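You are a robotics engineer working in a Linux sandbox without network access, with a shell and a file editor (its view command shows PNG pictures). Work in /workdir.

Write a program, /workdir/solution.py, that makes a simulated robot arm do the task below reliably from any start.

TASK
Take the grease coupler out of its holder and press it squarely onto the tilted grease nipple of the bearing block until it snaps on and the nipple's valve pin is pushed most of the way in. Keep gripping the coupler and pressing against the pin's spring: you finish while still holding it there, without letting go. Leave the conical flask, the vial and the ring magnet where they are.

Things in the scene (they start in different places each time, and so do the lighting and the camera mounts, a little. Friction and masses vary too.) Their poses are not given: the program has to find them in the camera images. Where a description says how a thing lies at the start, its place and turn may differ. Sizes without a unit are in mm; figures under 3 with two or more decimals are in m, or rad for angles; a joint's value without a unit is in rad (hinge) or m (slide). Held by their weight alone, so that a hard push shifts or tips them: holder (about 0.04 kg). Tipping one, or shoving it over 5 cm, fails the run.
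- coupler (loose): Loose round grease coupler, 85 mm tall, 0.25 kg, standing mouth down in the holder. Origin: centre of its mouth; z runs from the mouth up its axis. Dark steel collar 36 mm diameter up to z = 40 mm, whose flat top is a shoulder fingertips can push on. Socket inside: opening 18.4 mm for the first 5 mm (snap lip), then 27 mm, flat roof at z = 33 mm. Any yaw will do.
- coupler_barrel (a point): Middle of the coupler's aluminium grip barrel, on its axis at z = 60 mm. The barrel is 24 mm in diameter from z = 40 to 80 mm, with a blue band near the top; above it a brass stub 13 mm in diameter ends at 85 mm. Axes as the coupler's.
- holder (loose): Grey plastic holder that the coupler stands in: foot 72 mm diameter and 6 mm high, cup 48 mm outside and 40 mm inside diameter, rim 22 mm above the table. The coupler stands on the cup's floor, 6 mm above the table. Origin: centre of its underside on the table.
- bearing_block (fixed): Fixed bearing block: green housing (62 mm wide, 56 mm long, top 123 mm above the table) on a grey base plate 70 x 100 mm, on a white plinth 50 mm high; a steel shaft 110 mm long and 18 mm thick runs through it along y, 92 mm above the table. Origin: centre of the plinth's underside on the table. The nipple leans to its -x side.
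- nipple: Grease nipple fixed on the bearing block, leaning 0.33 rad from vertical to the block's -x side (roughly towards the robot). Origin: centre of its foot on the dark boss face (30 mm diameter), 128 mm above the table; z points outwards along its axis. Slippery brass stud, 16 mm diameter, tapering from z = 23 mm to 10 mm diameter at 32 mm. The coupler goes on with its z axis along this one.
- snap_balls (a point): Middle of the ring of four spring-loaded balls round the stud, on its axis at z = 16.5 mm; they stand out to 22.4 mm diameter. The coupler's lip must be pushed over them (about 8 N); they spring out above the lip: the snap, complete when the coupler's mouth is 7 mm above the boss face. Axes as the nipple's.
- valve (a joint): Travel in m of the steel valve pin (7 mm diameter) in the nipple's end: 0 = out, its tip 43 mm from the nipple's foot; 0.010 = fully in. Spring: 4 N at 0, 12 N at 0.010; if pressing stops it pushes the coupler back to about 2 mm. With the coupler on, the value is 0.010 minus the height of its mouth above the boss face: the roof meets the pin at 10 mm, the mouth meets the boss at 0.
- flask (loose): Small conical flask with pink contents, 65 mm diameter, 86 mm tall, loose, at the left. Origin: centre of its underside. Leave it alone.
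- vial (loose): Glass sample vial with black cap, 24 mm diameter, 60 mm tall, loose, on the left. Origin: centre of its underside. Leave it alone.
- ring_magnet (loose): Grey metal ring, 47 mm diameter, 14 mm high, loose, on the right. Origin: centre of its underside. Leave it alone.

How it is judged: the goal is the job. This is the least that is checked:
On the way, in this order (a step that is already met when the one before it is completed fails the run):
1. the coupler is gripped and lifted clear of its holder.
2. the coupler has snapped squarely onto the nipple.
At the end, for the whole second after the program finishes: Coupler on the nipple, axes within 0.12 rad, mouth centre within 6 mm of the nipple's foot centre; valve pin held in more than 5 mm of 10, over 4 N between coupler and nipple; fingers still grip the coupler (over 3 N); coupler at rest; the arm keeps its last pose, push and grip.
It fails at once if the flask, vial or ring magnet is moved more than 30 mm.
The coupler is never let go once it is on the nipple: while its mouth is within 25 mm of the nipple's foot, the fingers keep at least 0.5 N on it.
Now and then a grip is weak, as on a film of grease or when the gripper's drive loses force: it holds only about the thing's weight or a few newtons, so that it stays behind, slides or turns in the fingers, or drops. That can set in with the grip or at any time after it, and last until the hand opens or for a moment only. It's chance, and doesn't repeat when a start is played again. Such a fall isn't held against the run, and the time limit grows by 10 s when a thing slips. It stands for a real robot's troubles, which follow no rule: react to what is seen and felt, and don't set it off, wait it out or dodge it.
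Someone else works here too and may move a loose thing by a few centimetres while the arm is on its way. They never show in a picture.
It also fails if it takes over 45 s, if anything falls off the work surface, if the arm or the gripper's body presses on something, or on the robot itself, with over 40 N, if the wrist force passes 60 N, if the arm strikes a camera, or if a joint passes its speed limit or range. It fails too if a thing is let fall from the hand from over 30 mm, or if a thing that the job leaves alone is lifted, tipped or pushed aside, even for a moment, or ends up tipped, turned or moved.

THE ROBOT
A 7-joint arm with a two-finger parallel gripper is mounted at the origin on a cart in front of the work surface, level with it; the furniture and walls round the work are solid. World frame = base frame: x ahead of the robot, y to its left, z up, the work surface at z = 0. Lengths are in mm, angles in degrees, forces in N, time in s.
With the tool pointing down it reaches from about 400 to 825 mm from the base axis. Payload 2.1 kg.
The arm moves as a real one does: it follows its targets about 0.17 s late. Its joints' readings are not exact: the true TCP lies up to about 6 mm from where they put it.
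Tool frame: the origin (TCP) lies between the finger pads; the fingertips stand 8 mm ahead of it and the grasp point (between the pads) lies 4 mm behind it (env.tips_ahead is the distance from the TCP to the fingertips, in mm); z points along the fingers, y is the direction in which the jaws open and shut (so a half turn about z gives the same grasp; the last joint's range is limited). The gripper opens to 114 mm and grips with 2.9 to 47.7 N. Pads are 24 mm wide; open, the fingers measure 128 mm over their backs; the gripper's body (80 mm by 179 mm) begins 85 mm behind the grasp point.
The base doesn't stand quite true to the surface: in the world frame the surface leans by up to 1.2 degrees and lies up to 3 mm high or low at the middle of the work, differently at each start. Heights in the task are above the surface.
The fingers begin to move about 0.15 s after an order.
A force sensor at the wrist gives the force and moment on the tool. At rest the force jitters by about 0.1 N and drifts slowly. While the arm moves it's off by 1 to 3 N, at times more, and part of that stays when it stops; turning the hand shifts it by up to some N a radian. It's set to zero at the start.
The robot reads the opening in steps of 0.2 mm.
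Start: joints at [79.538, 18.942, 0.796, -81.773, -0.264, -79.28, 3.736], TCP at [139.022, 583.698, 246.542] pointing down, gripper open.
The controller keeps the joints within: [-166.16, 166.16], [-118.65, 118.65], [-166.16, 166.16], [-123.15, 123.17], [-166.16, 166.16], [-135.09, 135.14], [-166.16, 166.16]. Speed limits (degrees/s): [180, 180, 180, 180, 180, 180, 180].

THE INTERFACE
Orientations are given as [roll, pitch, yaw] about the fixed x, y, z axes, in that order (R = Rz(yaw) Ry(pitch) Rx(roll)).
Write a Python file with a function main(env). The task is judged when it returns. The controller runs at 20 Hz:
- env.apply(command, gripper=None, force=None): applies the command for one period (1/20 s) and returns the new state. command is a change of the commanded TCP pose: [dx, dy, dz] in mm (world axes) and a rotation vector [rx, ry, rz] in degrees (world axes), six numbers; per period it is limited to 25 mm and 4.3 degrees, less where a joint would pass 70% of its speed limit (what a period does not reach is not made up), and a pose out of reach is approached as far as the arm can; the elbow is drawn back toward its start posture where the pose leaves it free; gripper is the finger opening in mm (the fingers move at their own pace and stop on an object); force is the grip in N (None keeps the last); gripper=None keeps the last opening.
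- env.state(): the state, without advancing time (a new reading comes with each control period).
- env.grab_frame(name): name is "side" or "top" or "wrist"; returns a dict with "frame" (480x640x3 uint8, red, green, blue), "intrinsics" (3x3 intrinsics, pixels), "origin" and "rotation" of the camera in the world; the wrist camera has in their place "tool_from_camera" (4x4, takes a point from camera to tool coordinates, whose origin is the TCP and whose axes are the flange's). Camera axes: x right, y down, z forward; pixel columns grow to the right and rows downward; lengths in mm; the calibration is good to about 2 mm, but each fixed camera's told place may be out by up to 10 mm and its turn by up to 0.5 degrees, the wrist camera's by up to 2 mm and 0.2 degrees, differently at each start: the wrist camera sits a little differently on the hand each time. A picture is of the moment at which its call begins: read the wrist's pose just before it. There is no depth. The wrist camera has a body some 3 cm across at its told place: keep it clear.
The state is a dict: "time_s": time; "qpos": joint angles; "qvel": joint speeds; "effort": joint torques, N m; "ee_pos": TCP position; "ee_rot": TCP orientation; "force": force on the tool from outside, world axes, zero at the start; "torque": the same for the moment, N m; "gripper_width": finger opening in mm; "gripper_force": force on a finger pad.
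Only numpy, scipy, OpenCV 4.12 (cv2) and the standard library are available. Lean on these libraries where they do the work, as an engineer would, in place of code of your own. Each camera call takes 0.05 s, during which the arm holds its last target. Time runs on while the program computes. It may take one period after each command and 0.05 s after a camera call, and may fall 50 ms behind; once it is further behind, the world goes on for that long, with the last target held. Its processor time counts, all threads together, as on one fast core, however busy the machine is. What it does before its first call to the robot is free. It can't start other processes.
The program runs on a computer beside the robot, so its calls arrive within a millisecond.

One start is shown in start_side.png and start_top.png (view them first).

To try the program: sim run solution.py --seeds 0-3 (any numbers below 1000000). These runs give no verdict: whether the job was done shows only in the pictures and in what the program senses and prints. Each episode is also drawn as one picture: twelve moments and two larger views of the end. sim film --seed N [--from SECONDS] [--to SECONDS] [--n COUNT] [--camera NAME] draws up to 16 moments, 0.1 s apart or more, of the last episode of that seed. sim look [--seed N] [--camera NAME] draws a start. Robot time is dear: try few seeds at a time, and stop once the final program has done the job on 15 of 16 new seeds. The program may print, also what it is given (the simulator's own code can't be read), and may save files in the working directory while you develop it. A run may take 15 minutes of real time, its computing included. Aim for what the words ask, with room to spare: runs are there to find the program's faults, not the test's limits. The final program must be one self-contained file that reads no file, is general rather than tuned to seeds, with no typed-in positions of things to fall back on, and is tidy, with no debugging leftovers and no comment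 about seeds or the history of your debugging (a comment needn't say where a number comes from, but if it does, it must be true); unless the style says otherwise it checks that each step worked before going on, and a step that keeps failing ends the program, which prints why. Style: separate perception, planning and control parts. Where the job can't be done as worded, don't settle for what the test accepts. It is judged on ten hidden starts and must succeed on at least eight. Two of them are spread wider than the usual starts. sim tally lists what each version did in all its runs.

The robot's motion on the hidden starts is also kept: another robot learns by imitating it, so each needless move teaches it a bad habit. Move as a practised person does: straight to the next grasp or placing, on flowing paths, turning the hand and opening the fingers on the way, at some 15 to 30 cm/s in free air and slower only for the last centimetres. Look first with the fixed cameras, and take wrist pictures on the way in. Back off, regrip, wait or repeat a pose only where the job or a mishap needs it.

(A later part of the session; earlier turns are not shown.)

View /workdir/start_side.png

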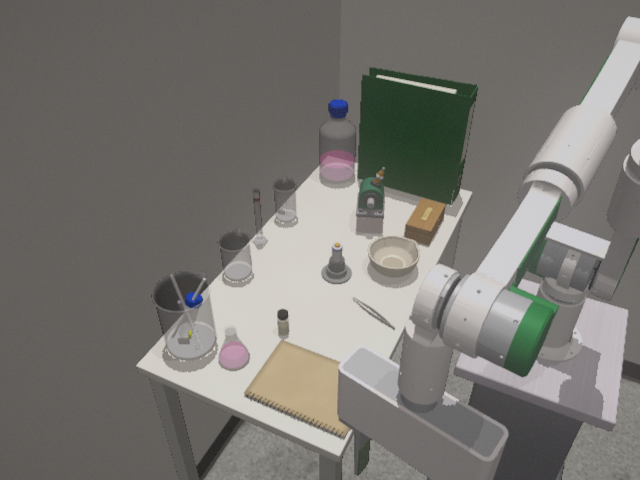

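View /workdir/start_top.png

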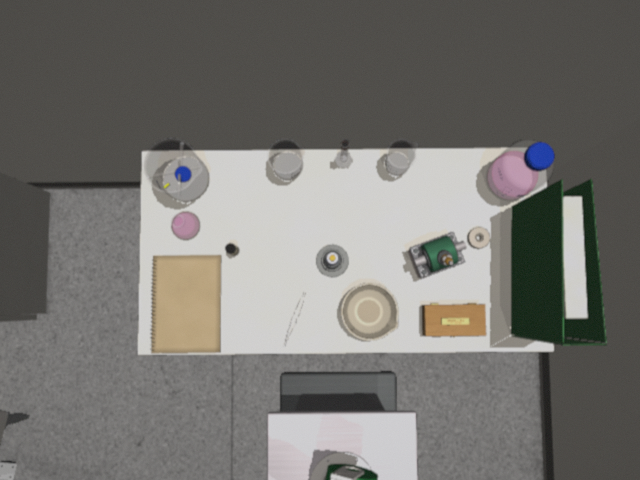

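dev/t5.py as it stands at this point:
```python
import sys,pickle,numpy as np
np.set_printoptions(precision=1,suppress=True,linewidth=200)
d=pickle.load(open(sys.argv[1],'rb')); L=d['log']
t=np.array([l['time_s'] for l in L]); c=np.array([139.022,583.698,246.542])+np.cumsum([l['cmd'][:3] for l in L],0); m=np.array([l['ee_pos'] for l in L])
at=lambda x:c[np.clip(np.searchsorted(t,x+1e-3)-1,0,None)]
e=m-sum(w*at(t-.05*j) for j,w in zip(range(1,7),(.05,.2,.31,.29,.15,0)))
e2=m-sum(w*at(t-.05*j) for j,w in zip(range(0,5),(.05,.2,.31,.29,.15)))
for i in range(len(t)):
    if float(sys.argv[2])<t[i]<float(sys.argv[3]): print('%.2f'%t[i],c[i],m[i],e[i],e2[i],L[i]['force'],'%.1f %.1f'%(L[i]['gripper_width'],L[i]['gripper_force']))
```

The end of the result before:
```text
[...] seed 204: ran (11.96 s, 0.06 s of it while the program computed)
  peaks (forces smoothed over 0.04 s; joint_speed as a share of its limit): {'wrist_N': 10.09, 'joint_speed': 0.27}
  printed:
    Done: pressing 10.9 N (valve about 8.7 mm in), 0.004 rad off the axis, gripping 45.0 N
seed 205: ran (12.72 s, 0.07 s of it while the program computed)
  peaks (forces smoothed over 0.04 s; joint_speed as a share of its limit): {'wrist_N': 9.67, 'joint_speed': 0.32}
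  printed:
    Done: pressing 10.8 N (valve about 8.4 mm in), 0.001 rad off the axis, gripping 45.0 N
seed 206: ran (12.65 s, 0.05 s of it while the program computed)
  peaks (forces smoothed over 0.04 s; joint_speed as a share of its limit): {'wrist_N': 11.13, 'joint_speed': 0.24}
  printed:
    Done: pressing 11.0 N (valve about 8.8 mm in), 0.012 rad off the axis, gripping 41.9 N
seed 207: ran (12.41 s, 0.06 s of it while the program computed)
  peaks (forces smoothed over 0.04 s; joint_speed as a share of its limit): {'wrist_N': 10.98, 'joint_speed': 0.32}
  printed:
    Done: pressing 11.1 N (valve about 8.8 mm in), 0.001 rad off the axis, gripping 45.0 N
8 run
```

```bash
cd /workdir && sim run solution.py --seeds 208-215
```

```bash
cd /workdir && ls pics/*_203.png pics/*_206.png
```

```text
seed 208: ran (12.97 s, 0.07 s of it while the program computed)
  peaks (forces smoothed over 0.04 s; joint_speed as a share of its limit): {'wrist_N': 10.37, 'joint_speed': 0.22}
  printed:
    Done: pressing 11.2 N (valve about 9.0 mm in), 0.003 rad off the axis, gripping 45.0 N
seed 209: ran (12.0 s, 0.05 s of it while the program computed)
  peaks (forces smoothed over 0.04 s; joint_speed as a share of its limit): {'wrist_N': 10.74, 'joint_speed': 0.18}
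  printed:
    Done: pressing 10.8 N (valve about 8.5 mm in), 0.002 rad off the axis, gripping 44.9 N
seed 210: ran (11.92 s, 0.07 s of it while the program computed)
  peaks (forces smoothed over 0.04 s; joint_speed as a share of its limit): {'wrist_N': 10.35, 'joint_speed': 0.25}
  printed:
    Done: pressing 10.9 N (valve about 8.6 mm in), 0.005 rad off the axis, gripping 45.0 N
seed 211: ran (12.81 s, 0.06 s of it while the program computed)
  peaks (forces smoothed over 0.04 s; joint_speed as a share of its limit): {'wrist_N': 10.95, 'joint_speed': 0.23}
  printed:
    Done: pressing 10.9 N (valve about 8.6 mm in), 0.010 rad off the axis, gripping 46.8 N
seed 212: ran (12.17 s, 0.07 s of it while the program computed)
  peaks (forces smoothed over 0.04 s; joint_speed as a share of its limit): {'wrist_N': 16.64, 'joint_speed': 0.52}
  printed:
    Done: pressing 16.9 N (valve about 10.0 mm in), 0.006 rad off the axis, gripping 39.3 N
seed 213: ran (11.82 s, 0.07 s of it while the program computed)
  peaks (forces smoothed over 0.04 s; joint_speed as a share of its limit): {'wrist_N': 10.59, 'joint_speed': 0.27}
  printed:
    Done: pressing 10.9 N (valve about 8.7 mm in), 0.001 rad off the axis, gripping 45.0 N
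seed 214: ran (11.61 s, 0.06 s of it while the program computed)
  peaks (forces smoothed over 0.04 s; joint_speed as a share of its limit): {'wrist_N': 10.32, 'joint_speed': 0.22}
  printed:
    Done: pressing 11.1 N (valve about 8.8 mm in), 0.001 rad off the axis, gripping 45.0 N
seed 215: ran (12.11 s, 0.06 s of it while the program computed)
  peaks (forces smoothed over 0.04 s; joint_speed as a share of its limit): {'wrist_N': 10.77, 'joint_speed': 0.26}
  printed:
    Done: pressing 11.2 N (valve about 9.0 mm in), 0.003 rad off the axis, gripping 45.0 N
seed 208 drawn, picture: /workdir/pics/film_60_208.png
seed 209 drawn, picture: /workdir/pics/film_60_209.png
seed 210 drawn, picture: /workdir/pics/film_60_210.png
seed 211 drawn, picture: /workdir/pics/film_60_211.png
seed 212 drawn, picture: /workdir/pics/film_60_212.png
seed 213 drawn, picture: /workdir/pics/film_60_213.png
seed 214 drawn, picture: /workdir/pics/film_60_214.png
seed 215 drawn, picture: /workdir/pics/film_60_215.png
8 run
```

```text
pics/film_52_203.png
pics/film_52_206.png
```

View /workdir/pics/film_52_203.png

View /workdir/pics/film_60_212.png

```bash
cd /workdir && sim tally
```

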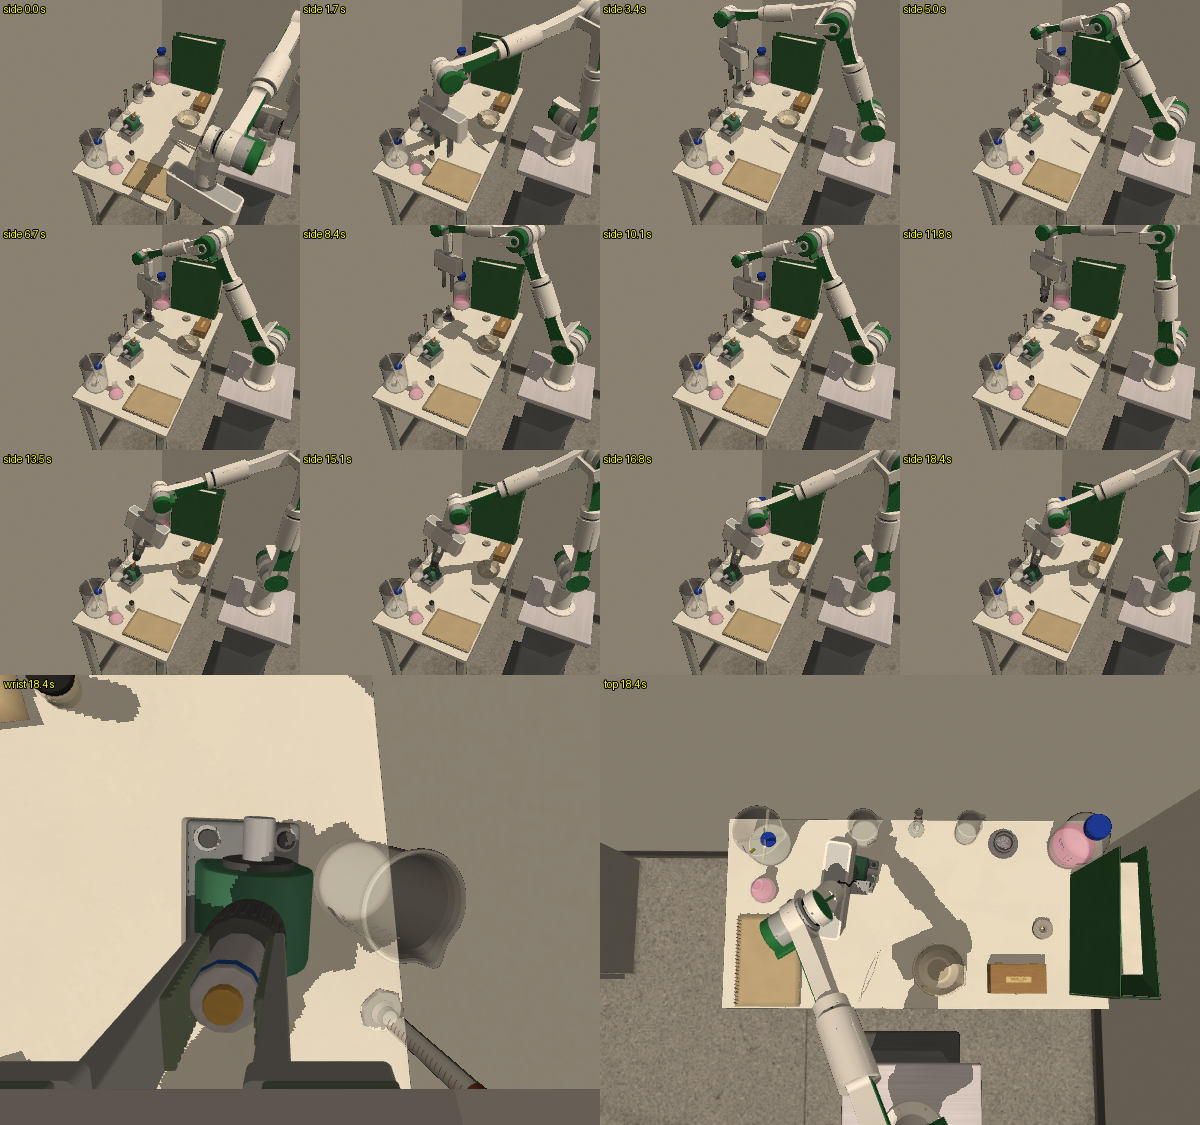

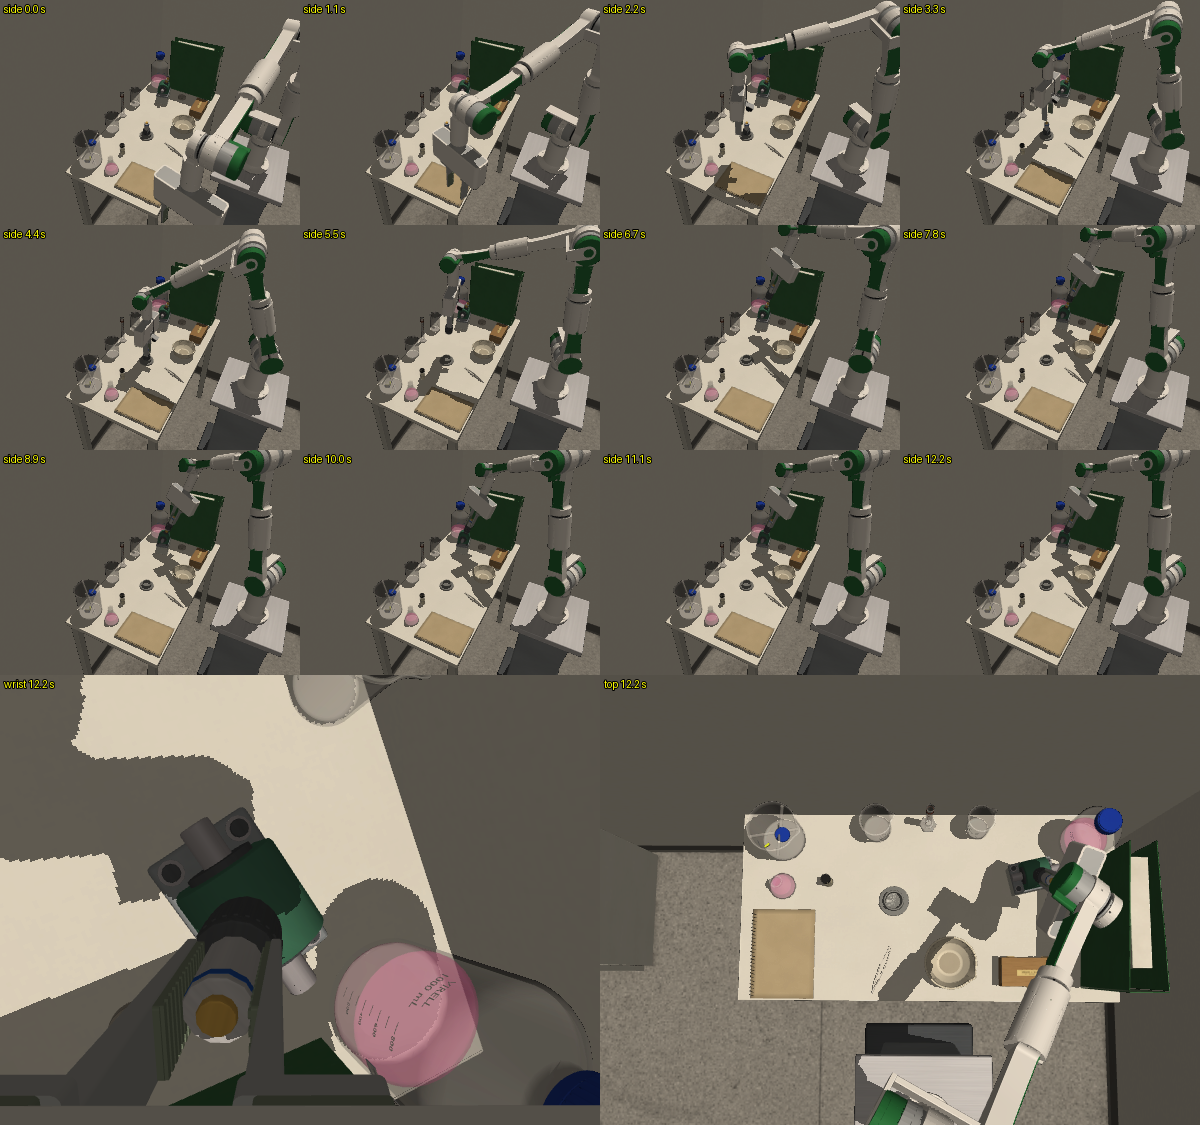

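```text
versions 1-8: 24 runs
version 9, dev/wi.py: 1 runs, on seeds 5; peak wrist force 10 N, highest fall 0 mm, largest shift of a thing to be left alone 2 mm
version 10, dev/wi.py: 1 runs, on seeds 6; peak wrist force 22 N, highest fall 0 mm, largest shift of a thing to be left alone 1 mm
version 11, dev/wi.py: 1 runs, on seeds 3; peak wrist force 10 N, highest fall 1 mm, largest shift of a thing to be left alone 3 mm
version 12, dev/wi.py: 2 runs, on seeds 7,9; peak wrist force 10 N, highest fall 59 mm, largest shift of a thing to be left alone 36 mm
version 13, dev/wi.py: 1 runs, on seeds 9; peak wrist force 11 N, highest fall 45 mm, largest shift of a thing to be left alone 25 mm
version 14, dev/wi.py: 2 runs, on seeds 12,16; peak wrist force 10 N, highest fall 14 mm, largest shift of a thing to be left alone 6 mm
version 15, dev/wi.py: 1 runs, on seeds 13; peak wrist force 10 N, highest fall 146 mm, largest shift of a thing to be left alone 1 mm
version 16, solution.py: 8 runs, on seeds 100-107; peak wrist force 11 N, highest fall 0 mm, largest shift of a thing to be left alone 2 mm
version 17, dev/w.py: 1 runs, on seeds 103; peak wrist force 16 N, highest fall 0 mm, largest shift of a thing to be left alone 2 mm
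version 18, dev/w.py: 1 runs, on seeds 103; peak wrist force 10 N, highest fall 0 mm, largest shift of a thing to be left alone 2 mm
version 19, dev/wi.py: 1 runs, on seeds 101; peak wrist force 10 N, highest fall 0 mm, largest shift of a thing to be left alone 1 mm
version 20, solution.py as it stands: 16 runs, on seeds 200-215; peak wrist force 17 N, highest fall 0 mm, largest shift of a thing to be left alone 4 mm
```

```bash
cd /workdir && sim run dev/w.py --seeds 212 | grep -v "pick" | tail -90
```

```text
seed 212: ran (12.12 s, 0.07 s of it while the program computed)
  peaks (forces smoothed over 0.04 s; joint_speed as a share of its limit): {'wrist_N': 24.58, 'joint_speed': 0.52}
  printed:
    grip 0.0 [ 1.4  0.5 53. ] 23.256 44.98162135714665 [-0.1  0.3 -1.5]
    held 4.67 [ 0.8 -0.7 52.9] [-1. -0.] [ 555.5 -253.5  128. ] 0 (1, 0.86, 93) 23.3 45.0
    held 4.92 [ 0.8 -0.9 53.6] [-1.2 -0. ] [ 555.5 -253.5  128. ] 0 (1, 0.86, 90) 23.3 45.0
    held 5.17 [ 0.6 -0.9 53.6] [-1. -0.] [ 555.5 -253.5  128. ] 0 (1, 0.88, 95) 23.3 45.0
    held 5.42 [ 0.7 -0.8 53.4] [-1. -0.] [ 555.5 -253.5  128. ] 0 (1, 0.87, 97) 23.3 45.0
    held 5.67 [ 0.6 -0.9 53.8] [-1.1 -0. ] [ 555.5 -253.5  128. ] 0 (1, 0.89, 96) 23.3 45.0
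    held 5.92 [ 0.6 -0.9 53.8] [-1.1 -0. ] [ 555.5 -253.5  128. ] 0 (1, 0.86, 95) 23.3 45.0
    held 6.17 [ 0.6 -0.9 53.6] [-1.1 -0. ] [ 555.5 -253.5  128. ] 0 (1, 0.92, 98) 23.3 45.0
    held 6.42 [ 0.7 -0.9 53.5] [-1.1 -0. ] [ 550.9 -267.2  123.5] 1 (1, 0.92, 98) 23.3 45.0
    held 6.67 [ 0.7 -0.8 53.4] [-1. -0.] [ 550.7 -265.9  123.8] 2 (1, 0.93, 96) 23.3 45.0
    held 6.92 [ 0.7 -0.8 53. ] [-1. -0.] [ 550.7 -265.9  123.8] 2 (1, 0.89, 91) 23.3 45.0
    held 7.17 [ 0.8 -0.8 53.1] [-1. -0.] [ 552.  -260.1  123.8] 3 (1, 0.89, 96) 23.3 45.0
    held 7.42 [ 0.8 -0.8 53. ] [-1. -0.] [ 552.4 -256.2  125.3] 4 (1, 0.86, 90) 23.3 45.0
    press 7.62 [ 0.  0. 55.] 59.4 [0. 0. 0.] 0 0.002
    press 7.67 [ 0.  0. 53.] 57.2 [-0.6  0.4 -0.2] 0 0.002
    held 7.72 [ 0.9 -0.8 53. ] [-1. -0.] [ 551.7 -255.8  126.5] 5 (1, 0.89, 92) 23.3 45.0
    press 7.72 [ 0.  0. 51.] 55.3 [-0.8 -0.4  0.3] 0 0.002
    press 7.82 [ 0.  0. 49.] 52.3 [-0.6  0.3  0. ] 0 0.002
    press 7.87 [ 0.  0. 47.] 51.1 [ 0.4 -0.   0.2] 0 0.001
    press 7.92 [ 0.  0. 45.] 49.8 [-0.1  0.1 -0.1] 0 0.001
    press 7.97 [ 0.  0. 43.] 48.3 [ 0.3 -0.3 -0.4] 0 0.001
    press 8.02 [ 0.  0. 41.] 46.6 [ 0.3 -0.1 -0. ] 0 0.001
    press 8.07 [ 0.  0. 39.] 44.7 [-0.2 -0.7 -0.3] 0 0.001
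    press 8.12 [ 0.  0. 37.] 42.9 [ 0.1 -0.3  0.6] 0 0.001
    held 8.17 [ 0.6 -0.9 53.1] [-0.9 -0. ] [ 551.7 -255.8  126.5] 5 (1, 0.89, 92) 23.3 45.0
    press 8.17 [ 0.  0. 35.] 41.0 [ 0.1 -0.2  0.5] 0 0.001
    press 8.27 [ 0.  0. 33.] 37.4 [-0.5  0.2 -0.6] 0 0.001
    press 8.32 [ 0.  0. 31.] 36.0 [0.4 1.  0.4] 0 0.0
    press 8.37 [ 0.   0.  29.2] 34.6 [0.  0.7 0.2] 0 0.0
    press 8.42 [ 0.   0.  27.5] 32.9 [0.6 0.3 0.2] 0 0.0
    press 8.47 [ 0.   0.  25.9] 31.2 [-0.3 -0.   0.1] 0 0.0
    press 8.52 [ 0.   0.  24.4] 29.5 [-0.   0.5  0.1] 0 0.0
    press 8.57 [ 0.   0.  23.1] 27.8 [ 0.7  0.3 -0.8] 0 0.0
    press 8.62 [ 0.   0.  21.9] 26.2 [ 0.3  0.9 -0.3] 0 0.0
    press 8.72 [ 0.   0.  20.8] 24.7 [-0.8  2.2  6.9] 0 0.002
    press 8.77 [-0.   0.  19.8] 24.5 [-1.1  2.7 10. ] 0 0.001
    press 8.82 [-0.   0.  18.9] 24.3 [-1.6  3.3 11.5] 0 0.0
    press 8.87 [-0.   0.1 18. ] 24.0 [-1.8  3.7 12. ] 0 0.0
    press 8.92 [-0.1  0.2 17.1] 23.5 [-1.9  3.9 12.4] 0 0.001
    press 8.97 [-0.1  0.3 16.2] 22.4 [-1.7  2.9 10.1] 0 0.001
    press 9.02 [-0.2  0.3 15.3] 20.3 [-1.6  0.9  4.8] 0 0.001
    press 9.07 [-0.2  0.3 14.4] 18.1 [-1.   0.8  3.2] 0 0.0
    press 9.17 [-0.2  0.3 13.6] 14.5 [ 0.4 -0.5 -3.2] 1 0.001
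    press 9.22 [-0.2  0.3 12.8] 13.6 [ 0.1 -0.3 -3.2] 1 0.001
    press 9.27 [-0.2  0.3 12. ] 13.1 [-0.1 -0.1 -2.4] 1 0.001
    press 9.32 [-0.2  0.3 11.2] 12.7 [-0.7 -0.1 -0.2] 1 0.001
    press 9.37 [-0.2  0.3 10.4] 12.6 [-1.   0.7  2.5] 1 0.001
    press 9.42 [-0.2  0.3  9.6] 12.3 [-1.3  1.3  4.4] 1 0.001
    press 9.47 [-0.2  0.3  8.8] 12.0 [-1.5  1.5  5.5] 1 0.001
    press 9.52 [-0.2  0.3  8. ] 11.6 [-1.3  1.7  6. ] 1 0.001
    press 9.62 [-0.2  0.3  7.2] 10.6 [-0.7  1.6  7.3] 1 0.002
    press 9.67 [-0.2  0.3  6.5] 10.1 [-1.2  2.1  8.1] 1 0.002
    press 9.72 [-0.2  0.3  5.7] 9.4 [-0.9  1.9  8.7] 1 0.002
    press 9.77 [-0.2  0.3  4.9] 8.7 [-1.   1.4  8.7] 1 0.002
    press 9.82 [-0.2  0.3  4.2] 8.1 [-0.9  1.8  9.3] 1 0.002
    press 9.87 [-0.2  0.3  3.4] 7.5 [-0.7  1.9 10. ] 1 0.002
    press 9.92 [-0.2  0.3  2.7] 6.9 [-0.8  2.6 10.4] 1 0.002
    press 9.97 [-0.2  0.4  2.1] 6.3 [-0.7  2.7 10.3] 1 0.002
    press 10.07 [-0.2  0.4  1.4] 5.2 [-1.   3.2 11.2] 1 0.003
    press 10.12 [-0.2  0.5  0.9] 4.9 [-0.9  3.  12. ] 1 0.003
    press 10.17 [-0.2  0.5  0.4] 4.7 [-1.1  3.4 13.7] 1 0.003
    press 10.22 [-0.2  0.6 -0.1] 4.6 [-1.1  4.  15.5] 1 0.003
    press 10.27 [-0.3  0.6 -0.6] 4.6 [-1.   4.4 16.5] 1 0.005
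    Done: pressing 25.4 N (valve about 10.0 mm in), 0.010 rad off the axis, gripping 45.0 N
    data/r_af0d0c10.pkl
seed 212 drawn, picture: /workdir/pics/film_61_212.png
1 run
```

```bash
cd /workdir && python dev/t7.py data/r_af0d0c10.pkl | tail -15; python dev/t5.py data/r_af0d0c10.pkl 6.2 7.8; cat dev/t6.py | head -30; python - <<'E'
import pickle,numpy as np
np.set_printoptions(precision=1,suppress=True,linewidth=200)
d=pickle.load(open('data/r_af0d0c10.pkl','rb'))
for l in d['log'][105:180:3]: print('%.2f'%l['time_s'],np.array(l['qpos']),np.array(l['effort']))
E
```

```text
5.67 H True [ 0.59 -0.89 53.79] [-1.08] [(0.9, 0.88, 96)] [ 555.53 -253.54  128.02] [] 0.005
5.92 H True [ 0.61 -0.91 53.76] [-1.08] [(0.89, 0.84, 95)] [ 555.53 -253.54  128.02] [] 0.004
6.17 H True [ 0.64 -0.92 53.6 ] [-1.07] [(0.92, 0.92, 98)] [ 550.85 -267.17  123.51] [(0.65, 0.71, 115)] 0.015
6.42 H True [ 0.66 -0.89 53.55] [-1.05] [(0.92, 0.92, 98)] [ 550.72 -265.87  123.79] [(0.63, 0.64, 114)] 0.012
6.67 H True [ 0.67 -0.85 53.4 ] [-1.03] [(0.89, 0.96, 95)] [ 550.72 -265.87  123.79] [(0.52, 0.55, 63), (0.53, 0.59, 65)] 0.019
6.92 H True [ 0.74 -0.8  53.01] [-0.97] [(0.85, 0.92, 91)] [ 552.05 -260.07  123.8 ] [(0.15, 0.04, 15), (0.56, 0.76, 60)] 0.018
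7.17 H True [ 0.77 -0.84 53.11] [-0.99] [(0.9, 0.88, 96)] [ 552.41 -256.23  125.34] [(0.49, 0.6, 56), (0.76, 0.94, 88)] 0.018
7.42 H True [ 0.83 -0.85 53.04] [-1.02] [(0.85, 0.88, 91)] [ 551.67 -255.78  126.45] [(0.71, 0.94, 78)] 0.009
7.72 H True [ 0.88 -0.82 53.02] [-1.05] [(0.86, 0.92, 92)] [ 551.28 -255.78  127.64] [(0.77, 0.95, 79)] 0.009
8.17 H True [ 0.72 -0.88 53.09] [-0.95] [(0.85, 0.92, 90)] [ 551.1  -255.9   128.58] [(0.78, 0.88, 74)] 0.009
8.62 H True [ 0.92 -0.89 53.33] [-1.19] [(0.84, 0.88, 89)] [ 550.84 -255.99  129.53] [(0.78, 0.87, 76)] 0.009
9.07 H True [ 0.85 -0.91 53.33] [-1.15] [(0.78, 0.92, 83)] [ 550.74 -255.94  130.09] [(0.82, 0.91, 74)] 0.009
9.52 H True [ 0.9  -0.85 53.05] [-1.14] [(0.8, 0.92, 86)] [ 550.7  -256.01  130.55] [(0.8, 0.88, 74)] 0.010
9.97 H True [ 1.17 -0.84 53.22] [-1.41] [(0.81, 0.88, 87)] [ 550.58 -255.86  130.88] [(0.78, 0.84, 71)] 0.010
10.77 H True [ 1.16 -0.75 52.76] [-1.34] [(0.87, 0.92, 93)] [ 550.48 -255.81  131.16] [(0.8, 0.89, 72)] 0.011
6.27 [ 508.7 -125.6  273.2] [509.2 -88.8 272.2] [-0.8  1.7  1.9] [-0.7 11.4  0.6] [ 0.6 -0.5 -3.2] 23.3 45.0
6.32 [ 507.9 -138.   273.4] [508.3 -99.4 272.8] [-1.5  0.9  1.2] [-1.2 10.9  0.3] [ 2.3 -0.6 -2.4] 23.3 45.0
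6.37 [ 507.2 -150.6  273.6] [ 507.5 -109.8  273. ] [-2.1  0.5  0.4] [-1.5 11.5 -0.1] [ 0.3 -0.5 -1.1] 23.3 45.0
6.42 [ 506.4 -169.8  273.8] [ 506.3 -120.2  273.3] [-2.7  1.1  0.3] [-1.9 13.7  0. ] [ 1.5 -0.7 -2. ] 23.3 45.0
6.52 [ 505.7 -189.6  273.7] [ 504.7 -145.5  274.4] [-2.7  2.5  0.8] [-2.1 15.   0.6] [ 0.6  0.1 -2.1] 23.3 45.0
6.57 [ 505.4 -203.5  273.3] [ 503.  -158.5  274.6] [-3.8  2.   0.9] [-3.3 14.1  0.9] [ 1.3 -1.7 -1.5] 23.3 45.0
6.62 [ 505.2 -216.4  272.5] [ 502.6 -170.7  274.7] [-3.7  1.9  1. ] [-3.3 14.3  1.1] [ 1.1 -1.8 -1. ] 23.3 45.0
6.67 [ 505.2 -233.7  270.6] [ 502.9 -182.2  274.6] [-3.   2.8  1. ] [-2.6 16.3  1.4] [ 1.4 -0.9 -0.5] 23.3 45.0
6.77 [ 505.6 -248.5  267.7] [ 503.9 -206.5  273.3] [-1.4  6.4  0.9] [-1.4 18.4  1.9] [ 1.2  0.5 -2.2] 23.3 45.0
6.82 [ 506.1 -256.9  265. ] [ 502.6 -219.1  272.4] [-2.6  5.8  0.9] [-2.7 16.1  2.3] [ 1.5 -0.8 -0.1] 23.3 45.0
6.87 [ 506.9 -263.9  261.6] [ 501.8 -231.7  270.7] [-3.5  3.5  0.7] [-3.8 12.7  2.6] [ 0.8 -1.8 -2.1] 23.3 45.0
6.92 [ 508.9 -270.9  254.8] [ 502.1 -241.3  268.7] [-3.5  3.2  0.5] [-4.1 11.8  3.2] [ 0.6 -0.6 -1. ] 23.3 45.0
7.02 [ 510.8 -271.9  249.4] [ 502.4 -257.8  262. ] [-4.6  3.5  0.2] [-5.6  9.   4. ] [ 1.8 -0.7 -0.1] 23.3 45.0
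7.07 [ 511.7 -271.7  247.5] [ 502.8 -262.7  258.7] [-5.2  4.2  0.7] [-6.3  7.4  4.3] [ 1.4 -1.  -0.1] 23.3 45.0
7.12 [ 513.1 -271.7  244.8] [ 504.5 -265.5  255.5] [-4.6  4.6  1.1] [-5.8  5.9  4.3] [ 0.7 -1.6 -2. ] 23.3 45.0
7.17 [ 515.  -271.7  240.4] [ 507.3 -267.   253.1] [-2.9  4.4  1.9] [-4.1  4.6  4.8] [ 1.3 -1.1 -1.6] 23.3 45.0
7.27 [ 516.  -270.6  238.4] [ 513.  -268.6  248.5] [0.1 3.2 3.4] [-1.   3.1  5.9] [ 2.2 -0.1 -1.2] 23.3 45.0
7.32 [ 516.  -270.1  237.5] [ 514.2 -268.3  245.8] [0.2 3.3 3.1] [-0.8  3.   5.2] [ 2.4  0.1 -1.5] 23.3 45.0
7.37 [ 516.1 -269.6  236.1] [ 515.1 -267.9  243.2] [0.1 3.4 2.7] [-0.5  3.   4.2] [ 1.8  0.7 -0.7] 23.3 45.0
7.42 [ 516.8 -269.   233.5] [ 515.7 -267.4  241.1] [0.1 3.6 2.1] [-0.2  3.   3.4] [ 1.5  1.  -0.6] 23.3 45.0
7.52 [ 517.6 -268.4  230.3] [ 516.5 -266.3  237.1] [0.3 3.4 0.9] [0.  3.  2.4] [ 1.9  0.3 -1.5] 23.3 45.0
7.57 [ 518.3 -267.9  227.9] [ 517.  -265.9  235.3] [0.5 3.4 0.6] [0.  3.  2.3] [ 1.4 -0.1 -1. ] 23.3 45.0
7.62 [ 518.6 -267.7  226.7] [ 517.5 -265.6  233.2] [0.6 3.4 0.3] [0.1 3.  2.2] [ 1.9 -0.1 -1. ] 23.3 45.0
7.67 [ 518.6 -266.7  225.9] [ 517.9 -265.   231. ] [ 0.5  3.5 -0. ] [-0.   3.1  1.9] [ 1.3  0.2 -1.3] 23.3 45.0
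7.72 [ 519.2 -266.7  224.2] [ 518.3 -264.5  229.1] [ 0.3  3.6 -0. ] [-0.1  3.1  1.8] [ 0.9 -0.6 -1.1] 23.3 45.0
import sys,pickle,time; sys.path.insert(0,'.')
from solution import *
np.set_printoptions(precision=2,suppress=True,linewidth=200)
def mk(f):
    st=f['state']; tool=Pose(from_euler(st['ee_rot']),st['ee_pos']); T=f['tool_from_camera']
    return View(f['frame'],f['intrinsics'],tool@Pose(T[:3,:3],T[:3,3])),tool,st['gripper_width']
def fx(f): return View(f['frame'],f['intrinsics'],Pose(from_euler(f['rotation']),f['origin']))
def draw(v,shape,pose,cover,c,r=80,S=480):
    o=visible_outline(v,shape,pose,cover); px,n=image_normals(v,pose.apply(o.points),o.tangents@pose.R.T)
    c=np.round(v.project(pose.apply(np.array(c,float)))); k=S/(2*r)
    im=v.colours().clip(0,255).astype(np.uint8)
    im=cv2.resize(cv2.getRectSubPix(im[...,::-1].copy(),(2*r,2*r),(c[0]-.5,c[1]-.5)),(S,S),interpolation=cv2.INTER_CUBIC)
    off,fd=find_edges(v,px,n,o,2)
    for p,f,e in zip(px,fd,off):
        q=((p-c+r+.5)*k-.5); cv2.circle(im,tuple((q*8).astype(int)),10,(0,255,255) if f and abs(e)<.6 else (0,0,255),-1,cv2.LINE_AA,3)
    return im
if __name__=='__main__':
  tiles=[]
  for fn in sys.argv[1:]:
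    d=pickle.load(open(fn,'rb')); fr=d['frames'][2:]; held=Pose(np.diag([1.,-1,-1]),np.array([0,0,53.])); T=[]
    for f in fr:
        v,tool,w=mk(f)
        if 20<w<26:
            it=View(v.image,v.K,tool.inverse()@v.camera); cov=hand_cover(v,tool,w,fingers=(1,))
            e=fit_shape(it,COUPLER,Estimate(held,spread((3,2,5),(.004,.05,.001))),(14,6,3,2),cov); held=e.pose
            m=(tint(v.colours(),BRASS)>.3)[320:420,190:290]; ys,xs=np.nonzero(m)
            print('%.2f'%f['state']['time_s'],held.p,np.degrees(held.axis[:2]),round(e.support,2),e.matches,round(f['state']['gripper_force'],1),'stub',np.array([xs.mean(),ys.mean(),m.sum()]))
            T.append(draw(it,COUPLER,held,cov,(0,0,55),90))
    tiles.append(np.hstack([T[1],T[len(T)//2],T[-5],T[-1]])); print()
  cv2.imwrite('m.png',np.vstack(tiles))
6.12 [ 11.7   3.4 -14.7 -98.8   0.9 -67.5 -41.8] [ -1.4 -16.1  -1.4   9.3  -0.2   0.7  -0.1]
6.32 [  7.6   2.9 -16.2 -98.8   3.2 -66.  -57. ] [ -1.3 -15.5  -1.1  11.7  -0.    0.8  -0.1]
6.52 [  2.5   3.2 -18.3 -98.4   6.9 -64.8 -74.3] [-1.3 -8.5 -1.2 13.9  0.   0.7 -0.1]
6.67 [ -1.8   4.5 -19.8 -97.3  10.4 -64.6 -86.6] [-1.4 -8.5 -1.4 14.   0.2  0.8 -0.1]
6.87 [  -8.1    7.2  -20.6  -95.1   14.3  -64.7 -100.1] [ -0.6 -10.4  -0.8  13.7   0.8   0.1  -0.1]
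7.07 [ -12.6    9.7  -20.3  -94.    16.9  -64.3 -107.1] [ -0.2 -12.    0.8  13.8   0.5   0.7  -0.1]
7.27 [ -14.3   10.9  -19.   -94.1   18.   -62.6 -108.7] [ -1.2 -12.8  -0.3   8.9   0.3   0.6  -0.1]
7.42 [ -15.    11.2  -18.1  -94.6   18.2  -61.8 -108.9] [ -1.3 -12.6  -0.3   9.2   0.3   0.8  -0. ]
7.62 [ -15.7   11.4  -17.1  -95.4   18.2  -60.8 -108.9] [ -1.2 -12.5  -0.2   9.1  -0.1   0.7  -0. ]
7.82 [ -16.4   11.5  -15.9  -96.1   18.   -60.  -108.8] [ -1.4 -12.8  -0.2   9.2  -0.1   0.8   0.1]
7.97 [ -16.9   11.6  -15.2  -96.4   17.9  -59.4 -108.7] [ -1.2 -12.5  -0.1   9.   -0.1   0.8   0. ]
8.12 [ -17.5   11.8  -14.4  -96.8   17.8  -58.8 -108.6] [ -1.3 -12.8  -0.1   9.1  -0.1   0.8   0.1]
8.32 [ -18.2   12.1  -13.4  -97.3   17.7  -58.  -108.5] [ -1.3 -12.9  -0.1   9.   -0.1   0.8   0.1]
8.47 [ -18.7   12.3  -12.8  -97.6   17.6  -57.4 -108.5] [ -1.3 -13.1  -0.1   9.   -0.1   0.7   0. ]
8.62 [ -19.2   12.5  -12.   -97.9   17.6  -56.8 -108.5] [ -1.3 -13.3  -0.1   9.   -0.1   0.8   0. ]
8.82 [ -19.8   12.5  -11.4  -98.1   17.5  -56.5 -108.8] [-0.9 -8.2  0.9  7.  -0.1  2.2  0.1]
8.97 [ -20.2   12.5  -11.   -98.3   17.4  -56.2 -108.8] [-0.9 -8.4  0.8  7.4 -0.2  2.2  0. ]
9.17 [ -20.7   12.9  -10.   -98.9   17.2  -55.3 -108.4] [ -1.4 -15.7  -0.3  10.1  -0.1   0.7   0. ]
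9.32 [ -21.1   12.9   -9.5  -99.    17.1  -55.2 -108.2] [ -1.1 -14.    0.1   9.1  -0.    0.9   0. ]
9.47 [ -21.4   12.9   -9.1  -99.    17.1  -55.  -108.1] [ -1.  -11.9   0.6   8.2  -0.    1.5   0.1]
9.67 [ -21.9   12.9   -8.5  -99.2   16.9  -54.6 -108. ] [ -0.8 -10.    0.9   7.5   0.    1.5   0.1]
9.82 [ -22.2   13.    -8.1  -99.4   16.9  -54.3 -107.9] [-0.8 -9.3  0.9  7.  -0.   1.6  0.1]
9.97 [ -22.5   13.1   -7.7  -99.5   16.8  -54.1 -107.9] [-0.9 -8.7  0.9  6.8 -0.1  1.7  0.1]
10.17 [ -22.8   13.1   -7.3  -99.6   16.8  -53.9 -107.8] [-1.1 -7.5  0.9  6.1 -0.2  2.1  0.1]
10.32 [ -23.1   13.1   -7.2  -99.7   17.   -53.9 -107.7] [-1.1 -6.9  1.3  5.1 -0.2  2.7  0.1]
```

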